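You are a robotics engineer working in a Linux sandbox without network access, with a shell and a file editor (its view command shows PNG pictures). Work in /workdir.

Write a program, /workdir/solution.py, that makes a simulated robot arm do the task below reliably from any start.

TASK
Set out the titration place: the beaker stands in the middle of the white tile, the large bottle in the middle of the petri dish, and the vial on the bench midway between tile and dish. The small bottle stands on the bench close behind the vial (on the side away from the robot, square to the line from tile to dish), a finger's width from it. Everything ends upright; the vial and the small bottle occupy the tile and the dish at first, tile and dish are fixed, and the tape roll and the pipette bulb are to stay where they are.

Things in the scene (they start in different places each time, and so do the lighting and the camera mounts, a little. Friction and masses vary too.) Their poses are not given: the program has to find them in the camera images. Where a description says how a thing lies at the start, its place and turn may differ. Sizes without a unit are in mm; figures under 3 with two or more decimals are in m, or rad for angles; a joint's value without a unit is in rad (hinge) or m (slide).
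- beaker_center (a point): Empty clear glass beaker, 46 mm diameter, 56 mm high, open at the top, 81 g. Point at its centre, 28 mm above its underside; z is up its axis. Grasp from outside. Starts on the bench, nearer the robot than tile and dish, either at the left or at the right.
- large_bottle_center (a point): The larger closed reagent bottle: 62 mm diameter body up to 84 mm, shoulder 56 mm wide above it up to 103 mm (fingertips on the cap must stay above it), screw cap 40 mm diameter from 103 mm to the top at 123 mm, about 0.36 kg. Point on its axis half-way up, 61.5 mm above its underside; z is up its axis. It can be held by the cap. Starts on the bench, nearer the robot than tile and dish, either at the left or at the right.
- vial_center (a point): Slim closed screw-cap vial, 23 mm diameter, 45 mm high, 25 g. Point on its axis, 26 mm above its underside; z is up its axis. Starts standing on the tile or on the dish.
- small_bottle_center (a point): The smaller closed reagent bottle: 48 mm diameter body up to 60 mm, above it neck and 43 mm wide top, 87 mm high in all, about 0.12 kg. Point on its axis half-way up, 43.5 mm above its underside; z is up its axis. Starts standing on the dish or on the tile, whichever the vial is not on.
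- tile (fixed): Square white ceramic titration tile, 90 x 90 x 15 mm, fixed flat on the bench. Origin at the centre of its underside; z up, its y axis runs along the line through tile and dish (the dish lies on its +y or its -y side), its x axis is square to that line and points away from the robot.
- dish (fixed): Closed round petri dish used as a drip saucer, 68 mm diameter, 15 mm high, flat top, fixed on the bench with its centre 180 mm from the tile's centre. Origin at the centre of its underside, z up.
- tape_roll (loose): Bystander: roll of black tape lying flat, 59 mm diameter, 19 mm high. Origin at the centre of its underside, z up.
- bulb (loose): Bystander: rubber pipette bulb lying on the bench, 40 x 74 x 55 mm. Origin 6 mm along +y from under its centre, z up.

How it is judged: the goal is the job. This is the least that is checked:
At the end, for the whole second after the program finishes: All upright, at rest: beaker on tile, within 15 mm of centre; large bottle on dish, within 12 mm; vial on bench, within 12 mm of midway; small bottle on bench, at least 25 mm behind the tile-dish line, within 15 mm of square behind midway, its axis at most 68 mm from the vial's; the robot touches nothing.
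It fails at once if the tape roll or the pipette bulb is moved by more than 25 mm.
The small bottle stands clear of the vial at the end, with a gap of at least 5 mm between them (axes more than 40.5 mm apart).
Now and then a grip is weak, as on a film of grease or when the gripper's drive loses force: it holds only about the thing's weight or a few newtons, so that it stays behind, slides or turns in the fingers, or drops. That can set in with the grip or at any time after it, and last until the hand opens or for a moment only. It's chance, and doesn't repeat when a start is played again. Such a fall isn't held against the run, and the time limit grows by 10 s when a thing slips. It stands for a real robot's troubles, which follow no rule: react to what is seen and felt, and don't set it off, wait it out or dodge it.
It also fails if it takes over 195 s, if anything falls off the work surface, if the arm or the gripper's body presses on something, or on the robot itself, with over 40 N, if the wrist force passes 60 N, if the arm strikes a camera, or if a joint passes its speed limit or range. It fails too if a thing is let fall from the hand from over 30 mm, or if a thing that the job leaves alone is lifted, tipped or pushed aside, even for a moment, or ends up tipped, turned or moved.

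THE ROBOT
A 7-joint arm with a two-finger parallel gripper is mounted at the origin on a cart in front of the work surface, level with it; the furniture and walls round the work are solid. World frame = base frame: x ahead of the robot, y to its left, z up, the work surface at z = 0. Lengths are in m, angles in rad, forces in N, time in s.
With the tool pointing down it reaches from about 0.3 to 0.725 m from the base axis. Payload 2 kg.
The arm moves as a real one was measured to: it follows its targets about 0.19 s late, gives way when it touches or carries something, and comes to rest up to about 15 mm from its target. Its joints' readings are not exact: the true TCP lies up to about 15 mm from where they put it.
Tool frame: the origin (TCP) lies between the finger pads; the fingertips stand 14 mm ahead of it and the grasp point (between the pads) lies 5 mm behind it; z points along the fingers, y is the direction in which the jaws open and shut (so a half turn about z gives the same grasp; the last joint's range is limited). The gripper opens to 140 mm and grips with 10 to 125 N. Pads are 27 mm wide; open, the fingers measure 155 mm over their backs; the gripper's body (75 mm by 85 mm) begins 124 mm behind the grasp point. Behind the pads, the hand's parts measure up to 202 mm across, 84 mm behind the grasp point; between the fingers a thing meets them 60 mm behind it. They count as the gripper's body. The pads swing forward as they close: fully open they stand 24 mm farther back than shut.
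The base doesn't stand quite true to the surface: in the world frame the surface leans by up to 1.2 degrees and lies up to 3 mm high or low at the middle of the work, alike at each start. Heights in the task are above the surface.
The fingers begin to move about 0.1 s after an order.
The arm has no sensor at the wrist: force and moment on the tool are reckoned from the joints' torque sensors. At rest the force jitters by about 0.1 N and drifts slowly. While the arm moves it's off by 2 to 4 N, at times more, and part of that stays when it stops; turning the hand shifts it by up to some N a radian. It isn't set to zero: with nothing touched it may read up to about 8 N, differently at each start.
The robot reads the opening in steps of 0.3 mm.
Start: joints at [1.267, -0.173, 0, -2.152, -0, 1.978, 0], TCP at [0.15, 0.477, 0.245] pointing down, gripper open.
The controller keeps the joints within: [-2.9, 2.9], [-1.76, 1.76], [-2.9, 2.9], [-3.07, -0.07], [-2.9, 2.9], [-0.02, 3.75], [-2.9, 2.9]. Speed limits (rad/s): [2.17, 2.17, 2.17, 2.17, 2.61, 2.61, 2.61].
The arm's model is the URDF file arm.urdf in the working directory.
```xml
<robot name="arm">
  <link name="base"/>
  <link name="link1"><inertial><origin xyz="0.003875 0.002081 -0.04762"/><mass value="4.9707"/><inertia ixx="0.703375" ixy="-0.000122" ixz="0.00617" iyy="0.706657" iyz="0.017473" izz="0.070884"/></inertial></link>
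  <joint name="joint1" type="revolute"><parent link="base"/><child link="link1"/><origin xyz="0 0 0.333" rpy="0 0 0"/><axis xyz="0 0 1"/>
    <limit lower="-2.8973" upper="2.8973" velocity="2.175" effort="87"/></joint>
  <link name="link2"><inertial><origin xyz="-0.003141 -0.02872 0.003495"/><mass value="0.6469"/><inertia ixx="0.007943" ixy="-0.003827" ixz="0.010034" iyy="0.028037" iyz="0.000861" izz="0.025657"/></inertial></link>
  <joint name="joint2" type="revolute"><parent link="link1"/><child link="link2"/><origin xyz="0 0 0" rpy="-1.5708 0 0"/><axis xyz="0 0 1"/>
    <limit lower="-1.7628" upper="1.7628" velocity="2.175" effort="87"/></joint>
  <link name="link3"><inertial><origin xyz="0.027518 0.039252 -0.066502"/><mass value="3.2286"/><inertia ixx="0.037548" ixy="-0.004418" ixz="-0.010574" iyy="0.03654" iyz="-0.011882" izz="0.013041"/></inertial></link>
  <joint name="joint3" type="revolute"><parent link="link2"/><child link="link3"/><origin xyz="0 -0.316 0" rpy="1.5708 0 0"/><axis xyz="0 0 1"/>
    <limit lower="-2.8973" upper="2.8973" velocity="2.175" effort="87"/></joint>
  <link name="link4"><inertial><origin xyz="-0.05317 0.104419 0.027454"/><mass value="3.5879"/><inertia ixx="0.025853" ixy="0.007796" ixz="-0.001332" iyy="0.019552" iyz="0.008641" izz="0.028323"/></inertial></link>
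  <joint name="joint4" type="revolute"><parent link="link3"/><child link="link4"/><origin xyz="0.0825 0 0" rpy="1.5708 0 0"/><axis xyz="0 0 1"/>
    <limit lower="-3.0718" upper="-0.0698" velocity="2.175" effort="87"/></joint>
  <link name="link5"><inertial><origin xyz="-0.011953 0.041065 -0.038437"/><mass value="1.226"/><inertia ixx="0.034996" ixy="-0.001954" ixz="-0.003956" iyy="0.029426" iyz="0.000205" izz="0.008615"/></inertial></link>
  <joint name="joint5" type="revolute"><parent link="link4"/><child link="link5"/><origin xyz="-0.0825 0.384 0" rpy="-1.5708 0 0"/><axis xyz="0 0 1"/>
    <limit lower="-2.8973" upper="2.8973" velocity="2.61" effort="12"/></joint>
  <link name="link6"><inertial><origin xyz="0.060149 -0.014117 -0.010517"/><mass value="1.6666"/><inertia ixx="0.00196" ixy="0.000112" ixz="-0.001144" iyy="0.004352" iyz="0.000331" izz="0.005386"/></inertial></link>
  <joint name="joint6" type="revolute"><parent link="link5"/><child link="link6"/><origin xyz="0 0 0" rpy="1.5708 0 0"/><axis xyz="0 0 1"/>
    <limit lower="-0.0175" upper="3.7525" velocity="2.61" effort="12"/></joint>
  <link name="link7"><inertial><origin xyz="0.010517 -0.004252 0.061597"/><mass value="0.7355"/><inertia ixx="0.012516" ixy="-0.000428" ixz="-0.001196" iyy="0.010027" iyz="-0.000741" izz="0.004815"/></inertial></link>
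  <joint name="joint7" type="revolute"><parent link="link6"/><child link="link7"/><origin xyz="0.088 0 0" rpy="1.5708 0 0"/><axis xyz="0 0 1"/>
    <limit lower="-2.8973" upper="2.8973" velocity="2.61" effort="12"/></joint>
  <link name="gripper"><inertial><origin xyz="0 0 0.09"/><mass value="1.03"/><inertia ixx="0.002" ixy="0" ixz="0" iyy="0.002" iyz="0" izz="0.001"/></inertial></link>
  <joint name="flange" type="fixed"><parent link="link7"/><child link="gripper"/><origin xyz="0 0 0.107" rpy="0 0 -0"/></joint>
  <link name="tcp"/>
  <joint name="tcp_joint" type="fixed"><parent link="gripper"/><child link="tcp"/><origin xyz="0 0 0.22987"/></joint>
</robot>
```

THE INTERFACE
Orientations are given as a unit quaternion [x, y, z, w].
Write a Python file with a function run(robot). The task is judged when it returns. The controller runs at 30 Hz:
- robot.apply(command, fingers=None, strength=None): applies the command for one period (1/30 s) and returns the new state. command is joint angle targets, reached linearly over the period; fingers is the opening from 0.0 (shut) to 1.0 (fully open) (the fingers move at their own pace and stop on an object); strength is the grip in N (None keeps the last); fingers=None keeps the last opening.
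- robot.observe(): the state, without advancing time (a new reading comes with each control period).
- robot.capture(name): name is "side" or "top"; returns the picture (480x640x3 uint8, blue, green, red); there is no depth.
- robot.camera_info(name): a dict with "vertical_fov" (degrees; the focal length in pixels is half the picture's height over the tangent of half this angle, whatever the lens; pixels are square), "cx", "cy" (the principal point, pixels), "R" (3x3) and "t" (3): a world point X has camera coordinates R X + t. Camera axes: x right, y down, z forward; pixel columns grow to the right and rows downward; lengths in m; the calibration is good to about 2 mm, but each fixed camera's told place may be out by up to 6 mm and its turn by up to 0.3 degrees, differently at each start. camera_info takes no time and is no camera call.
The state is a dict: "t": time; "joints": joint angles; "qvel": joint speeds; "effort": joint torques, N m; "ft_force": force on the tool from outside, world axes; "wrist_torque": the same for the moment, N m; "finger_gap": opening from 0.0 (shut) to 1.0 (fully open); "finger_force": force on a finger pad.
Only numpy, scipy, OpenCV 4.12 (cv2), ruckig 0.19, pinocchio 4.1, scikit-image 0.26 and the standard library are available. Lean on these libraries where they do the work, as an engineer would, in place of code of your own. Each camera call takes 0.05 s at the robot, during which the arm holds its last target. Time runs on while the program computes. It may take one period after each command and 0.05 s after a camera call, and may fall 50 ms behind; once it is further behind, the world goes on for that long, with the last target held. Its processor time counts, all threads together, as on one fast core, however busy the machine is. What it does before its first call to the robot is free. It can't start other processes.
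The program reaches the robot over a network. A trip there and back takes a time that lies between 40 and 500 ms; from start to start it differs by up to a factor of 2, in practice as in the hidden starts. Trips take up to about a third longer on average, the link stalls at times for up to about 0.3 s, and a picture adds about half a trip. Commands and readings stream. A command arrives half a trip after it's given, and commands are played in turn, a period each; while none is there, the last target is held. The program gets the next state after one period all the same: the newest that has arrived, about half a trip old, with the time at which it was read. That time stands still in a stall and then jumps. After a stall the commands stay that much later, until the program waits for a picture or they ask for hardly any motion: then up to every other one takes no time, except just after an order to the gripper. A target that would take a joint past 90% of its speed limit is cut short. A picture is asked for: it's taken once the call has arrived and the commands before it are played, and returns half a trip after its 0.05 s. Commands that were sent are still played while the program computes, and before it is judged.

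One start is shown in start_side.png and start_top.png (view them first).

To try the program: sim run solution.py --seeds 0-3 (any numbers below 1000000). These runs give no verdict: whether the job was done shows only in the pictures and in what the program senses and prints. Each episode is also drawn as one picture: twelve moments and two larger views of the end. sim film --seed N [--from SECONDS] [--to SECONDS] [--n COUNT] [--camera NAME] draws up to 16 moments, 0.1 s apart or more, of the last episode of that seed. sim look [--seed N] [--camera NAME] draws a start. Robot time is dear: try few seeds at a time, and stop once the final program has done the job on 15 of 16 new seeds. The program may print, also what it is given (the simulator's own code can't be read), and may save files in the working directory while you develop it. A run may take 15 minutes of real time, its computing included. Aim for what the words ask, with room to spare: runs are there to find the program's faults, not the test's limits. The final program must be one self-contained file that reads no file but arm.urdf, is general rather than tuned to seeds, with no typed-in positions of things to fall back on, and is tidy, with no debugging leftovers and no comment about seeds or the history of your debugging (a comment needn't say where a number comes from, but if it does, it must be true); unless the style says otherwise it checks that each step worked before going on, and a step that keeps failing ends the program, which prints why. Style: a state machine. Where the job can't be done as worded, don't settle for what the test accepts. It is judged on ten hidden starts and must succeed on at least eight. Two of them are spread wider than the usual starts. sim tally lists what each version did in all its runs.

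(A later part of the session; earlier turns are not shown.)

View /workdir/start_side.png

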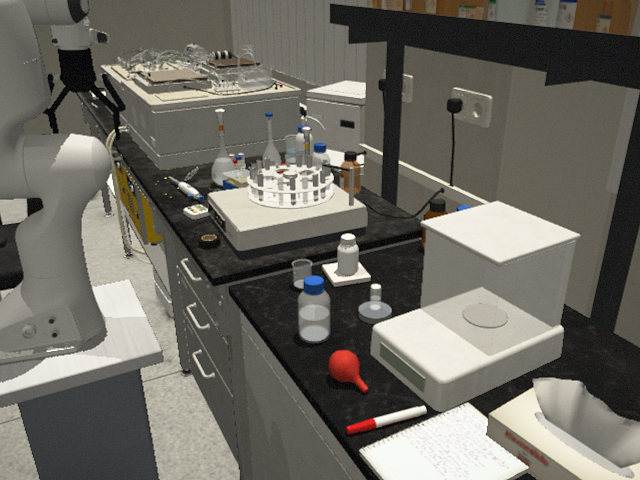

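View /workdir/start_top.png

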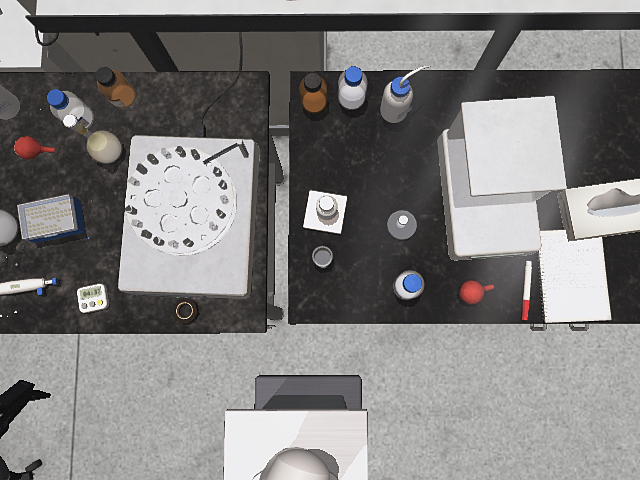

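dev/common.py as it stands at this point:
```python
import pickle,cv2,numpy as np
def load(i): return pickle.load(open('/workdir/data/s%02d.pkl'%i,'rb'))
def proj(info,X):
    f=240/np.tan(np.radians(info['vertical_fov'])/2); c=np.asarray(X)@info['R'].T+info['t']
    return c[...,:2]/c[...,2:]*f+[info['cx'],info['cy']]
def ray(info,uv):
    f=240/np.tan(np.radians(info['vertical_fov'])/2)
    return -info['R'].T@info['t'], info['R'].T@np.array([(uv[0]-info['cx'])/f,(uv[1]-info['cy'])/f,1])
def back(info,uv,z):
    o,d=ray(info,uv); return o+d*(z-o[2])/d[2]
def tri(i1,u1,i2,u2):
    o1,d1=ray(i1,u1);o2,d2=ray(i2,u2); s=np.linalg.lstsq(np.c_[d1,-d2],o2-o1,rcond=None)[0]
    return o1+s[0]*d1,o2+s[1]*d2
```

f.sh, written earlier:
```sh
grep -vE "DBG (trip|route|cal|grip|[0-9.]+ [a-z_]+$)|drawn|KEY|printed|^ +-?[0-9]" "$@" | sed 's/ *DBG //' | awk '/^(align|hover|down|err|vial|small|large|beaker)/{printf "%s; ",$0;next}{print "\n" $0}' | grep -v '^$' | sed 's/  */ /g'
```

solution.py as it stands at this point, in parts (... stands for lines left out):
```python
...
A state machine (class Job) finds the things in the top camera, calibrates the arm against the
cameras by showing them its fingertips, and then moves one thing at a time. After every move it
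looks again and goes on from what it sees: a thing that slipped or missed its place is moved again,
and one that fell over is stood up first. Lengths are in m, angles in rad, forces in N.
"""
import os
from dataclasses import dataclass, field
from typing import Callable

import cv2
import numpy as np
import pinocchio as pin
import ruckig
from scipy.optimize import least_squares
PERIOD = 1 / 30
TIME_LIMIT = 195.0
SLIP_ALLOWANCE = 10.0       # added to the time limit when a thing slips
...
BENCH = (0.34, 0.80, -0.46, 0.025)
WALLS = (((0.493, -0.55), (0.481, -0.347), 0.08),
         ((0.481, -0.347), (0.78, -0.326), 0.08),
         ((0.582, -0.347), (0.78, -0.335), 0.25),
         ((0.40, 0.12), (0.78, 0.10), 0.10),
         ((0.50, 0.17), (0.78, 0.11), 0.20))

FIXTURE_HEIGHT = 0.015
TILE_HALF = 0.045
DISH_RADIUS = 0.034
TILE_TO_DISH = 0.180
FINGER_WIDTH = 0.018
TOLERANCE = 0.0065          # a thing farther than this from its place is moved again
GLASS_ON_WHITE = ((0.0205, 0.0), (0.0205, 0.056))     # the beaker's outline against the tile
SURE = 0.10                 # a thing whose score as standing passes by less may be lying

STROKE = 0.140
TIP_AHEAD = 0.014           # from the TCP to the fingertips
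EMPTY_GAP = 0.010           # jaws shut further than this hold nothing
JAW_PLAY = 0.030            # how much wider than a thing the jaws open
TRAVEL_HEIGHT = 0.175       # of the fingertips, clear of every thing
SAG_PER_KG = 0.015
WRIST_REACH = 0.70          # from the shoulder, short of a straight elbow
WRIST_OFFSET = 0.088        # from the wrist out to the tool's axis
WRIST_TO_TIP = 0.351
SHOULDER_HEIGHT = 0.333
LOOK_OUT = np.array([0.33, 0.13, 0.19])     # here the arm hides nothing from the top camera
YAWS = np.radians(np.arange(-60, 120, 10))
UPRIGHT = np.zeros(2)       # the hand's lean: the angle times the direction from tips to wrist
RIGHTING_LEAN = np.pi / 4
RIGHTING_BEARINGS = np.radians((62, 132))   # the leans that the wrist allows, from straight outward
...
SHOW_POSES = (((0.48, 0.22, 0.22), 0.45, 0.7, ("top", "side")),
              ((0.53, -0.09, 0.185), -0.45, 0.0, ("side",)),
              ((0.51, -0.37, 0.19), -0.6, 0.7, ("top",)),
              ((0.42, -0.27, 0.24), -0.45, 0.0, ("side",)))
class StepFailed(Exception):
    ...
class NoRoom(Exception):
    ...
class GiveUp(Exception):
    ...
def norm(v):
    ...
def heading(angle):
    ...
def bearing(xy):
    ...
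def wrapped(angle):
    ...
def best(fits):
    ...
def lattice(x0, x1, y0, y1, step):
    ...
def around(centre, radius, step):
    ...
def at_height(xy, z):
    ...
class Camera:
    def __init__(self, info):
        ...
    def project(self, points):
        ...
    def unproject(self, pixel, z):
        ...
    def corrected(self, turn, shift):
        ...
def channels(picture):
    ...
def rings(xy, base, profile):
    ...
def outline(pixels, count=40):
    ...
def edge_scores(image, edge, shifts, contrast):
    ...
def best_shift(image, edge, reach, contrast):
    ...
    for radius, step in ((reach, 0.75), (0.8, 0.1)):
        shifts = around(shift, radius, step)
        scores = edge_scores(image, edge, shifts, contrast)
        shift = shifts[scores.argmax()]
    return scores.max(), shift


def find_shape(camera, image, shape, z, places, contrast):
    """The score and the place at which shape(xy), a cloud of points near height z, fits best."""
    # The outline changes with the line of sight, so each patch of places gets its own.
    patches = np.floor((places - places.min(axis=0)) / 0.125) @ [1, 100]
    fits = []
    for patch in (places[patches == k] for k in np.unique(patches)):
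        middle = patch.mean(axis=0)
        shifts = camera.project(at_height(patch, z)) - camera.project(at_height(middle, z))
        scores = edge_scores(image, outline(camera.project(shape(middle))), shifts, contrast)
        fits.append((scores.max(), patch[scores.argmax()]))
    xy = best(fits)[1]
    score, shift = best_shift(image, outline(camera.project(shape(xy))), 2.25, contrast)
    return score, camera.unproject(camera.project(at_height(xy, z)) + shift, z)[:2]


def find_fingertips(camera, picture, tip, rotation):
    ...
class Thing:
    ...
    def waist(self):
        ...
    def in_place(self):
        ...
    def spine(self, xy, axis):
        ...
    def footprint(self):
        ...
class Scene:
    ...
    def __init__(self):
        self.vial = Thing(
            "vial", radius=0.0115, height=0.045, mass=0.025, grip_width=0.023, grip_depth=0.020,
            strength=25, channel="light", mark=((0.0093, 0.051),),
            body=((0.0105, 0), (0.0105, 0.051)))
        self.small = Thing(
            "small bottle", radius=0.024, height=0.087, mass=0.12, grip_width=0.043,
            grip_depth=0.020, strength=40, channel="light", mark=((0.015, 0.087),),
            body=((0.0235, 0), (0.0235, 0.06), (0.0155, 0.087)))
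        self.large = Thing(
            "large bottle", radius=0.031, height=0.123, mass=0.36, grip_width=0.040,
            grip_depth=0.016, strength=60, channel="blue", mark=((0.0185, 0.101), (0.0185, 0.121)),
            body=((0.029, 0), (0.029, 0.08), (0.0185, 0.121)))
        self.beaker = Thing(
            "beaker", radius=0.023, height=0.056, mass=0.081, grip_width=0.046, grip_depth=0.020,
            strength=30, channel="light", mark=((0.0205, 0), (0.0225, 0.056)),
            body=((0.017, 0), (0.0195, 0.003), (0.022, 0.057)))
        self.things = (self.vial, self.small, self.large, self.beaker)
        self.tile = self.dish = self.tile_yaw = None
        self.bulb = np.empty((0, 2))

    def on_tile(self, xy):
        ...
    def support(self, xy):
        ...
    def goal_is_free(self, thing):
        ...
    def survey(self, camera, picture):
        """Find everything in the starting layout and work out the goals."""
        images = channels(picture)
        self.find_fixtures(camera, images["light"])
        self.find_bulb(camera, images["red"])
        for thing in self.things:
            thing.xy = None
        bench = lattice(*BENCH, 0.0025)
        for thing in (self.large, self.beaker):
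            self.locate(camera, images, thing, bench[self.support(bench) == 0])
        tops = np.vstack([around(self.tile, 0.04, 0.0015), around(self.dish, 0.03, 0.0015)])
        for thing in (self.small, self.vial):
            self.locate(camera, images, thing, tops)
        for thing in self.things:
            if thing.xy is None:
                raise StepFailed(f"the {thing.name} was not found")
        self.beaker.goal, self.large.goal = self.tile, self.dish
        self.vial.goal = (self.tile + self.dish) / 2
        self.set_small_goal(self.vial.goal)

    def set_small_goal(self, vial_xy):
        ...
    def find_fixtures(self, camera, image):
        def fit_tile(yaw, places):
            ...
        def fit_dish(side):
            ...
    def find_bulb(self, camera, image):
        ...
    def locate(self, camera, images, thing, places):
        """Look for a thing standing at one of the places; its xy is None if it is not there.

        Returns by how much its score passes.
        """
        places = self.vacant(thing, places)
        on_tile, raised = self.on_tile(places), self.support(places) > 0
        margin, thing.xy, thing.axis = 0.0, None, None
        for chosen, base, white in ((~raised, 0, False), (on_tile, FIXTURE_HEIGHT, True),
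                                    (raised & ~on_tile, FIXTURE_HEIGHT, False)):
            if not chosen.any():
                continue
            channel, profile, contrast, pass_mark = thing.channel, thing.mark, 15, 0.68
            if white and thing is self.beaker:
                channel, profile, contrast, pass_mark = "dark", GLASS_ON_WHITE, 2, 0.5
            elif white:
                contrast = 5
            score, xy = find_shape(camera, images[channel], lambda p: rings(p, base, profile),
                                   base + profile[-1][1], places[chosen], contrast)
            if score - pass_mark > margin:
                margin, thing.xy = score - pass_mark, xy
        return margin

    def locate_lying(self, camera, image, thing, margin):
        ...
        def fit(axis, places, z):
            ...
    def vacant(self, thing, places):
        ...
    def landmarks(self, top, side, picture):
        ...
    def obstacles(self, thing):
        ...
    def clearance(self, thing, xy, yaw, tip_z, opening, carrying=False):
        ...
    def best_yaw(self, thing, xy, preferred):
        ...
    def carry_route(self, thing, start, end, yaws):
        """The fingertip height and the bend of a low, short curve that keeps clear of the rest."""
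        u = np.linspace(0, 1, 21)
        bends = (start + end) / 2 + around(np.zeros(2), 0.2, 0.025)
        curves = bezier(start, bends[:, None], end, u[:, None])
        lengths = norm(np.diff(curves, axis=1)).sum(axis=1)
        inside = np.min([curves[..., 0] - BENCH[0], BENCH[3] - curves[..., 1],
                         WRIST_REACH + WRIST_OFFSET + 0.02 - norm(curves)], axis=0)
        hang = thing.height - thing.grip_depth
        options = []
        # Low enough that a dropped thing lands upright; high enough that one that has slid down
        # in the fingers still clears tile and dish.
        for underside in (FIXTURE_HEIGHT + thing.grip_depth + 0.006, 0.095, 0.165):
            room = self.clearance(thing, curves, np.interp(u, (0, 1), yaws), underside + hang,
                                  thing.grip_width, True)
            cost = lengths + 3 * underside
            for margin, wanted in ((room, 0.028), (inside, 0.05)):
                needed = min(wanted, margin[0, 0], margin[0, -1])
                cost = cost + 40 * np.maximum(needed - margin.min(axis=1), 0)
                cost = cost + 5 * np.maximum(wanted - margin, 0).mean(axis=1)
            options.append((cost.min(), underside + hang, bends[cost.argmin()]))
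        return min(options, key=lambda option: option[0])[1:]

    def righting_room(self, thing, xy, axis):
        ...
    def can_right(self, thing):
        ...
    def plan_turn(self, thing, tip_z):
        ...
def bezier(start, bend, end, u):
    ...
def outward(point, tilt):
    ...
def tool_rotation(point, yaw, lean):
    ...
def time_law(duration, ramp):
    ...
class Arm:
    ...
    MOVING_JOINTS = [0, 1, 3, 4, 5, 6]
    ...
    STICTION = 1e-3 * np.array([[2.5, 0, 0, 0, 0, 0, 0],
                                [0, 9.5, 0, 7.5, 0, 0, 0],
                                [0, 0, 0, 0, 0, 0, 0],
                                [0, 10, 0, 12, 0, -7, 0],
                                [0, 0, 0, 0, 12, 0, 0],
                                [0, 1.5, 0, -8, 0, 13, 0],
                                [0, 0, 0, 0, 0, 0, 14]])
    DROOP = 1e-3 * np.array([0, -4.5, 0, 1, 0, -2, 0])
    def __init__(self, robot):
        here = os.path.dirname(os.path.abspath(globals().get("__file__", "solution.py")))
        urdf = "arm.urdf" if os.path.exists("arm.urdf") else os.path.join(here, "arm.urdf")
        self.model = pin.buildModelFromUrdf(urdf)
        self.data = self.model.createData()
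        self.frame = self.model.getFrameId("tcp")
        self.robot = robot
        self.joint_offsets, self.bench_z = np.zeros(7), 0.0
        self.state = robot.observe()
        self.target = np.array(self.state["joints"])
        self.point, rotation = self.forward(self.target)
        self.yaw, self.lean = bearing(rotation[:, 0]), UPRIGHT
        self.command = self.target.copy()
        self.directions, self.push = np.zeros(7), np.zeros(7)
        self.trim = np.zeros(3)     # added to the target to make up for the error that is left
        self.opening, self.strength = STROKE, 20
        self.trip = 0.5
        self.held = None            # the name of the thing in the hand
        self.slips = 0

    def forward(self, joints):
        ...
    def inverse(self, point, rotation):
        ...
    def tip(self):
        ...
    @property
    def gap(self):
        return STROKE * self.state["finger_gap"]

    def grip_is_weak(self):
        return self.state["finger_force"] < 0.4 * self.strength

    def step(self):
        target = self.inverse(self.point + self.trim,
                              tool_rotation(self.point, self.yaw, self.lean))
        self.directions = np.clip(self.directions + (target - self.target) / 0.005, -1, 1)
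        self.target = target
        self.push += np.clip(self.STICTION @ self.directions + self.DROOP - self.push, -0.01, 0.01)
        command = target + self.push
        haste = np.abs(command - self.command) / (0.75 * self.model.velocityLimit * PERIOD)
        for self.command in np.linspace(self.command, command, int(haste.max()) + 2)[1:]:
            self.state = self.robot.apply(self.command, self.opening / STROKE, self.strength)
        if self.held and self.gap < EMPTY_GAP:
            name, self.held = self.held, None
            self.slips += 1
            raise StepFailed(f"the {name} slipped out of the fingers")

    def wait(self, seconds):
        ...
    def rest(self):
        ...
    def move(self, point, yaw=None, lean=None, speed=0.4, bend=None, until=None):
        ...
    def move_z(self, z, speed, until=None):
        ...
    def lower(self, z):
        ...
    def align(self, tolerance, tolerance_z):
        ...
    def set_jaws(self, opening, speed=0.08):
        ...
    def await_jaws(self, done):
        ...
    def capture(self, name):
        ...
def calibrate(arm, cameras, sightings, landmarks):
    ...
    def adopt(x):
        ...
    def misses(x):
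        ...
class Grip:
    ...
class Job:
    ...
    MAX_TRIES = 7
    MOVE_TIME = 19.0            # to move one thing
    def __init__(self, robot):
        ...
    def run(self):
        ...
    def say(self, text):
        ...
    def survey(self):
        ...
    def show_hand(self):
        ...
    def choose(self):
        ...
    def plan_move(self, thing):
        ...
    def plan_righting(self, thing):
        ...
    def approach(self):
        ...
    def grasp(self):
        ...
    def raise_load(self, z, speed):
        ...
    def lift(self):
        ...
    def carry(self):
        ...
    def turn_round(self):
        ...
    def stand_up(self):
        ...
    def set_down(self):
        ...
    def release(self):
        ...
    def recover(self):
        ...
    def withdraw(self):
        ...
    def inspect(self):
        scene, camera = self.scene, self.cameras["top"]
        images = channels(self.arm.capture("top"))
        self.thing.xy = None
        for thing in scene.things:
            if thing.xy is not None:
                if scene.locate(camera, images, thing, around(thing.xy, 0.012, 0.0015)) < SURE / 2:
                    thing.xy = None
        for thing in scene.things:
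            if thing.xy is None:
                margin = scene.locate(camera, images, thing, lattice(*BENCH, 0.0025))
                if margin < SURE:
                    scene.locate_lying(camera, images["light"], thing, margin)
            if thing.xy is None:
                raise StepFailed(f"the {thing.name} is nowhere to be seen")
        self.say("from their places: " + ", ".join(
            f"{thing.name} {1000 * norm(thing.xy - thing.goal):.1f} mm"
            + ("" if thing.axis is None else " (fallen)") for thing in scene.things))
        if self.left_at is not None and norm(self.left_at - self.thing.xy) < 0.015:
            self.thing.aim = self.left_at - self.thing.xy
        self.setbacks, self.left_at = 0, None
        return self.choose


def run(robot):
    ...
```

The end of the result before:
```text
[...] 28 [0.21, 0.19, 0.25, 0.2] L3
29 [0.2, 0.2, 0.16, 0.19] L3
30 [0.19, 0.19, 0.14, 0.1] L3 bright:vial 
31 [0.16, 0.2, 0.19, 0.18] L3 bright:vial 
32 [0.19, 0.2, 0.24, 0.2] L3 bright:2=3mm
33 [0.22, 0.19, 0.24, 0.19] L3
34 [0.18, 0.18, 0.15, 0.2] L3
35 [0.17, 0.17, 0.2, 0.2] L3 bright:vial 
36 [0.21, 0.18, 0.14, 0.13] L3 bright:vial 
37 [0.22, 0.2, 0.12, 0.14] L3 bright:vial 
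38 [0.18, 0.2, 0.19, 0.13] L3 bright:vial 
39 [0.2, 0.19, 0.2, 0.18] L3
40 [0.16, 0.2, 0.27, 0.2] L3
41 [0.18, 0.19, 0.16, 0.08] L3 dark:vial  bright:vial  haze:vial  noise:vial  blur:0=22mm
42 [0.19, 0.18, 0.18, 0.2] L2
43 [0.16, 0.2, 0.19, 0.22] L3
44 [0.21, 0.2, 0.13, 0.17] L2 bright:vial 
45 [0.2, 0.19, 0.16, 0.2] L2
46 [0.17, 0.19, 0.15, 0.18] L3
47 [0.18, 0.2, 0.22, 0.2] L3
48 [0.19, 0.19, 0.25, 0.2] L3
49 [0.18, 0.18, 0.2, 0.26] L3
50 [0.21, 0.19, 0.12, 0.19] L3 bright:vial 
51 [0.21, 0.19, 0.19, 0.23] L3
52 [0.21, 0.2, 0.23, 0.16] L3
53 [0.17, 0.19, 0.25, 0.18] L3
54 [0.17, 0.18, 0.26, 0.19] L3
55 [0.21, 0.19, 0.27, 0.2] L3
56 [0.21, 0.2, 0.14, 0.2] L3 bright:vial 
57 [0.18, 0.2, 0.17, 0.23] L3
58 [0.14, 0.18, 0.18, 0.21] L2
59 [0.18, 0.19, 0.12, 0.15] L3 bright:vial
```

```bash
cd /workdir/dev; python3 - <<'E'
import sys; sys.path.insert(0,'/workdir')
from common import *
import solution as S
L=[];B=[];SC={}
for i in range(60):
    d=load(i); sc=S.Scene(); c=S.Camera(d['top_info']); sc.survey(c,d['top']); SC[i]=sc
pickle.dump(SC,open('sc.pkl','wb'))
for i in (41,30,36,38,11):
    d=load(i);sc=SC[i];c=S.Camera(d['top_info']); u=c.project(np.r_[sc.vial.xy,.066]).round()
    L.append(cv2.resize(cv2.getRectSubPix(d['top'],(41,41),tuple(u)),None,fx=8,fy=8,interpolation=cv2.INTER_NEAREST))
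for i in (5,13,27,32,58):
    d=load(i);sc=SC[i];c=S.Camera(d['top_info']); u=c.project(np.r_[sc.large.xy,.12]).round()
    B.append(cv2.resize(cv2.getRectSubPix(d['top'],(41,41),tuple(u)),None,fx=8,fy=8,interpolation=cv2.INTER_NEAREST))
cv2.imwrite('z.png',np.vstack([np.hstack(L),np.hstack(B)]))
def ch(p,k):
    b,g,r=cv2.split(p.astype(np.float32)); return b-r if k==0 else 300*(b-r)/(b+g+r+30)
for k in (0,1):
  for prof in (((.0185,.101),(.0185,.121)),((.0185,.121),),((.018,.121),),((.0195,.102),(.0195,.121)),((.0185,.106),(.0185,.121))):
    R=[]
    for i in range(60):
        d=load(i);c=S.Camera(d['top_info']); s,xy=S.find_shape(c,ch(d['top'],k),lambda p:S.rings(p,0,prof),.121,S.around(SC[i].large.xy,.006,.001),15)
        s2,xy2=S.find_shape(c,ch(cv2.GaussianBlur(d['top'],(0,0),.7),k),lambda p:S.rings(p,0,prof),.121,S.around(SC[i].large.xy,.006,.001),15); R.append([s,S.norm(xy-xy2)*1e3,*((xy-SC[i].large.xy)*1e3)])
    R=np.array(R); print(k,prof,'score %.2f min %.2f  jitter max %.1f'%(R[:,0].mean(),R[:,0].min(),R[:,1].max()),R[:,2:].mean(0).round(1),abs(R[:,2:]).max(0).round(1))
E
```

View /workdir/dev/z.png

```text
0 ((0.0185, 0.101), (0.0185, 0.121)) score 0.87 min 0.82  jitter max 2.8 [ 0.  -0.1] [1.2 2.8]
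0 ((0.0185, 0.121),) score 0.89 min 0.85  jitter max 0.5 [-0.4  0.1] [1.6 1.6]
0 ((0.018, 0.121),) score 0.88 min 0.82  jitter max 0.4 [-0.5  0.1] [1.6 1.8]
0 ((0.0195, 0.102), (0.0195, 0.121)) score 0.84 min 0.78  jitter max 1.8 [-0.4  0.5] [2.  2.6]
0 ((0.0185, 0.106), (0.0185, 0.121)) score 0.88 min 0.84  jitter max 2.4 [ 0.  -0.3] [1.2 3.2]
1 ((0.0185, 0.101), (0.0185, 0.121)) score 0.85 min 0.80  jitter max 1.4 [-0.3  0.3] [1.6 2.6]
1 ((0.0185, 0.121),) score 0.82 min 0.63  jitter max 2.3 [-0.8  0.7] [2.6 3.4]
1 ((0.018, 0.121),) score 0.77 min 0.61  jitter max 1.9 [-0.6  0.6] [2.6 3.4]
1 ((0.0195, 0.102), (0.0195, 0.121)) score 0.83 min 0.80  jitter max 1.2 [-0.4  0.4] [1.6 2.4]
1 ((0.0185, 0.106), (0.0185, 0.121)) score 0.85 min 0.79  jitter max 1.4 [-0.4  0.4] [1.8 3. ]
```

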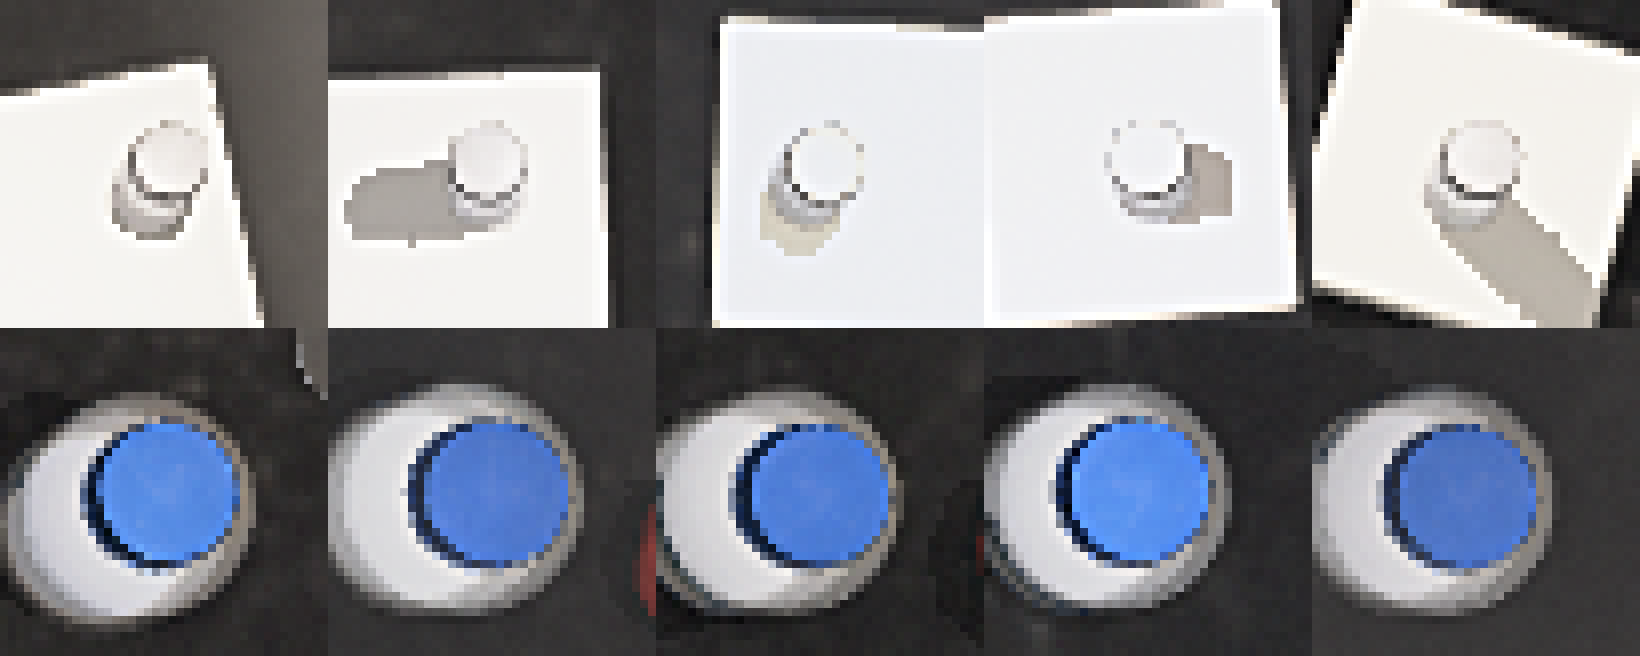

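```bash
cd /workdir; sed -i 's/mark=((0.0185, 0.101), (0.0185, 0.121)),/mark=((0.0185, 0.121),),/' solution.py; cd dev; python3 - <<'E'
import sys; sys.path.insert(0,'/workdir')
from common import *
import solution as S
SC=pickle.load(open('sc.pkl','rb')); rng=np.random.default_rng(0)
ids=[i for i in SC if SC[i].on_tile(SC[i].vial.xy)]; print(len(ids),np.abs([(SC[i].vial.xy-SC[i].tile) for i in ids]).max(0))
D={i:load(i) for i in ids}
for var in ('plain','haze','noise','blur'):
 for r,con,w in ((.0093,5,0),(.009,3,0),(.009,2,0),(.009,3,.3),(.009,3,.5)):
  R=[]
  for i in ids:
    d=D[i];c=S.Camera(d['top_info']);sc=SC[i];f=d['top'].astype(float)
    f={'plain':f,'haze':f*.65+70,'noise':f+rng.normal(0,3,f.shape),'blur':cv2.GaussianBlur(f,(0,0),.6)}[var]; im=S.channels(f)['light']
    P=S.around(sc.tile,.04,.001); sh=c.project(S.at_height(P,.066))-c.project(S.at_height(sc.tile,.066))
    s=S.edge_scores(im,S.outline(c.project(S.rings(sc.tile,.015,((r,.051),)))),sh,con)
    s=s+w*S.edge_scores(-im,S.outline(c.project(S.rings(sc.tile,.015,((.0115,0),(.0115,.051))))),sh,con)
    far=S.norm(P-sc.vial.xy)>.006; R.append((s[~far].max(),s[far].max()))
  R=np.array(R); print(var,r,con,w,'true min %.2f false max %.2f gap min %.2f'%(R[:,0].min(),R[:,1].max(),(R[:,0]-R[:,1]).min()))
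E
```

```text
35 [0.01554783 0.0235    ]
plain 0.0093 5 0 true min 0.72 false max 0.66 gap min 0.05
plain 0.009 3 0 true min 0.85 false max 0.69 gap min 0.18
plain 0.009 2 0 true min 0.89 false max 0.74 gap min 0.21
plain 0.009 3 0.3 true min 0.99 false max 0.71 gap min 0.36
plain 0.009 3 0.5 true min 1.04 false max 0.71 gap min 0.45
haze 0.0093 5 0 true min 0.67 false max 0.64 gap min 0.03
haze 0.009 3 0 true min 0.80 false max 0.66 gap min 0.14
haze 0.009 2 0 true min 0.85 false max 0.69 gap min 0.18
haze 0.009 3 0.3 true min 0.94 false max 0.66 gap min 0.36
haze 0.009 3 0.5 true min 0.99 false max 0.67 gap min 0.45
noise 0.0093 5 0 true min 0.71 false max 0.69 gap min 0.02
noise 0.009 3 0 true min 0.83 false max 0.71 gap min 0.18
noise 0.009 2 0 true min 0.84 false max 0.75 gap min 0.20
noise 0.009 3 0.3 true min 0.98 false max 0.68 gap min 0.38
noise 0.009 3 0.5 true min 1.04 false max 0.72 gap min 0.46
blur 0.0093 5 0 true min 0.65 false max 0.72 gap min -0.07
blur 0.009 3 0 true min 0.78 false max 0.81 gap min 0.05
blur 0.009 2 0 true min 0.82 false max 0.85 gap min 0.08
blur 0.009 3 0.3 true min 0.94 false max 0.83 gap min 0.19
blur 0.009 3 0.5 true min 0.98 false max 0.84 gap min 0.26
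```

```bash
cd /workdir; python3 - <<'E'
s=open('solution.py').read()
def rep(a,b):
    global s
    assert s.count(a)==1,(a,s.count(a)); s=s.replace(a,b)
def between(a,b,new):
    global s
    i=s.index(a); j=s.index(b,i); s=s[:i]+new+s[j:]
between("def find_shape(","    patches =",'''def find_shape(camera, image, shape, z, places, contrast, shade=None):
    """The score and the place at which shape(xy), a cloud of points near height z, fits best.

    If given, shade(xy) is a second shape that goes with it and is darker than its surroundings.
    """
    def edge(xy):
        points, normals = outline(camera.project(shape(xy)))
        if shade is None:
            return points, normals
        dark_points, dark_normals = outline(camera.project(shade(xy)), len(points) // 2)
        return np.vstack([points, dark_points]), np.vstack([normals, -dark_normals])

    # The outline changes with the line of sight, so each patch of places gets its own.
''')
rep("outline(camera.project(shape(middle)))","edge(middle)")
rep("best_shift(image, outline(camera.project(shape(xy))), 2.25","best_shift(image, edge(xy), 2.25")
between("            channel, profile, contrast, pass_mark = thing.channel","            if score - pass_mark",'''            channel, profile, contrast, pass_mark, shade = thing.channel, thing.mark, 15, 0.68, None
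            if white and thing is self.beaker:
                channel, profile, contrast, pass_mark = "dark", GLASS_ON_WHITE, 2, 0.5
            elif white and thing is self.vial:
                contrast, pass_mark = 3, 0.52
                shade = partial(rings, base=base, profile=VIAL_ON_WHITE)
            elif white:
                contrast = 5
            score, xy = find_shape(
                camera, images[channel], partial(rings, base=base, profile=profile),
                base + profile[-1][1], places[chosen], contrast, shade)
''')
rep("from typing","from functools import partial\nfrom typing")
rep("GLASS_ON_WHITE = ((0.0205, 0.0), (0.0205, 0.056))     # the beaker's outline against the tile\n","GLASS_ON_WHITE = ((0.0205, 0), (0.0205, 0.056))     # the beaker's outline against the tile\nVIAL_ON_WHITE = ((0.0115, 0), (0.0115, 0.051))\n")
rep("mark=((0.0093, 0.051),)","mark=((0.009, 0.051),)")
rep("around(self.tile, 0.04, 0.0015), around(self.dish, 0.03, 0.0015)","around(self.tile, 0.045, 0.001), around(self.dish, 0.03, 0.001)")
rep("lattice(*BENCH, 0.0025))\n                if","lattice(*BENCH, 0.002))\n                if")
rep("Low enough that a dropped thing lands upright; high enough that one that has slid down\n        # in the fingers still clears tile and dish.","Low, so that a thing that slips does not fall far, but high enough that one that has slid\n        # down in the fingers still clears tile and dish.")
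rep("        self.directions, self.push = np.zeros(7), np.zeros(7)\n","        self.directions = np.zeros(7)\n        self.push = np.zeros(7)     # added to the joints' targets to overcome friction\n")
rep("        self.trip = 0.5\n","        self.trip = 0.5             # the network's time there and back\n")
rep("    def step(self):\n",'    def step(self):\n        """Command the present pose, in several periods if a joint would be too fast in one."""\n')
open('solution.py','w').write(s)
E
cd dev; OMP_NUM_THREADS=1 python3 off2.py | sed 's/ bright:vial//' | awk '{printf "%s | ",$0; if(NR%3==0)print ""}'; python3 - <<'E'
import sys; sys.path.insert(0,'/workdir')
from common import *
import solution as S
SC=pickle.load(open('sc.pkl','rb'));R=[]
for i,sc in SC.items():
    d=load(i);c=S.Camera(d['top_info']);im=S.channels(d['top']);row=[]
    for t in sc.things:
        xy=t.xy; P=S.lattice(*S.BENCH,.002); P=P[S.norm(P-xy)>.013]
        row.append(sc.locate(c,im,t,P)); t.xy=xy
    R.append(row)
R=np.array(R); print('false passes',(R>0).sum(0),R.max(0))
E
```

```text
0 [0.19, 0.2, 0.21, 0.17] L3 | 1 [0.21, 0.2, 0.12, 0.29] L3 | 2 [0.21, 0.2, 0.17, 0.32] L2 | 
3 [0.21, 0.19, 0.2, 0.39] L2 | 4 [0.22, 0.19, 0.17, 0.38] L3 | 5 [0.22, 0.2, 0.25, 0.19] L3 | 
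6 [0.22, 0.17, 0.24, 0.19] L3 | 7 [0.22, 0.2, 0.26, 0.19] L3 | 8 [0.21, 0.19, 0.19, 0.34] L3 | 
9 [0.22, 0.19, 0.18, 0.38] L3 | 10 [0.2, 0.19, 0.26, 0.18] L3 | 11 [0.19, 0.19, 0.17, 0.33] L2 | 
12 [0.22, 0.2, 0.15, 0.37] L3 | 13 [0.2, 0.18, 0.26, 0.15] L3 | 14 [0.21, 0.2, 0.26, 0.18] L3 | 
15 [0.21, 0.18, 0.15, 0.37] L2 | 16 [0.22, 0.2, 0.21, 0.18] L3 bright:small | 17 [0.19, 0.18, 0.26, 0.19] L3 | 
18 [0.2, 0.2, 0.26, 0.16] L3 | 19 [0.21, 0.19, 0.17, 0.37] L3 | 20 [0.22, 0.16, 0.13, 0.17] L3 | 
21 [0.21, 0.19, 0.17, 0.32] L3 | 22 [0.22, 0.2, 0.25, 0.18] L3 | 23 [0.17, 0.19, 0.13, 0.32] L3 | 
24 [0.22, 0.17, 0.24, 0.17] L3 | 25 [0.2, 0.18, 0.15, 0.3] L3 | 26 [0.21, 0.19, 0.18, 0.39] L3 | 
27 [0.21, 0.2, 0.25, 0.19] L3 | 28 [0.22, 0.19, 0.25, 0.19] L3 | 29 [0.21, 0.2, 0.16, 0.35] L3 | 
30 [0.2, 0.19, 0.14, 0.27] L3 | 31 [0.21, 0.2, 0.19, 0.39] L3 | 32 [0.22, 0.2, 0.24, 0.19] L3 | 
33 [0.22, 0.19, 0.24, 0.18] L3 | 34 [0.2, 0.18, 0.15, 0.39] L3 | 35 [0.19, 0.17, 0.2, 0.29] L3 | 
36 [0.21, 0.18, 0.13, 0.33] L3 | 37 [0.22, 0.2, 0.12, 0.29] L3 bright:small | 38 [0.21, 0.2, 0.19, 0.23] L3  | 
39 [0.2, 0.19, 0.2, 0.37] L3 | 40 [0.2, 0.2, 0.27, 0.19] L3 | 41 [0.2, 0.19, 0.16, 0.34] L3 | 
42 [0.21, 0.18, 0.18, 0.19] L2 | 43 [0.21, 0.2, 0.19, 0.36] L3 | 44 [0.21, 0.2, 0.13, 0.25] L2 | 
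45 [0.21, 0.19, 0.16, 0.27] L2 | 46 [0.21, 0.19, 0.15, 0.36] L3 | 47 [0.21, 0.2, 0.22, 0.19] L3 | 
48 [0.2, 0.19, 0.25, 0.19] L3 | 49 [0.21, 0.18, 0.2, 0.43] L3 | 50 [0.21, 0.19, 0.12, 0.3] L3 bright:small | 
51 [0.21, 0.19, 0.19, 0.39] L3 | 52 [0.2, 0.2, 0.23, 0.14] L3 | 53 [0.2, 0.19, 0.25, 0.18] L3 | 
54 [0.21, 0.18, 0.26, 0.18] L3 | 55 [0.22, 0.19, 0.27, 0.19] L3 | 56 [0.21, 0.2, 0.14, 0.18] L3 | 
57 [0.21, 0.2, 0.17, 0.42] L3 | 58 [0.2, 0.18, 0.18, 0.28] L2 | 59 [0.22, 0.19, 0.12, 0.3] L3 bright:small | 
false passes [2 2 0 0] [0.01332033 0.04883641 0.         0.        ]
```

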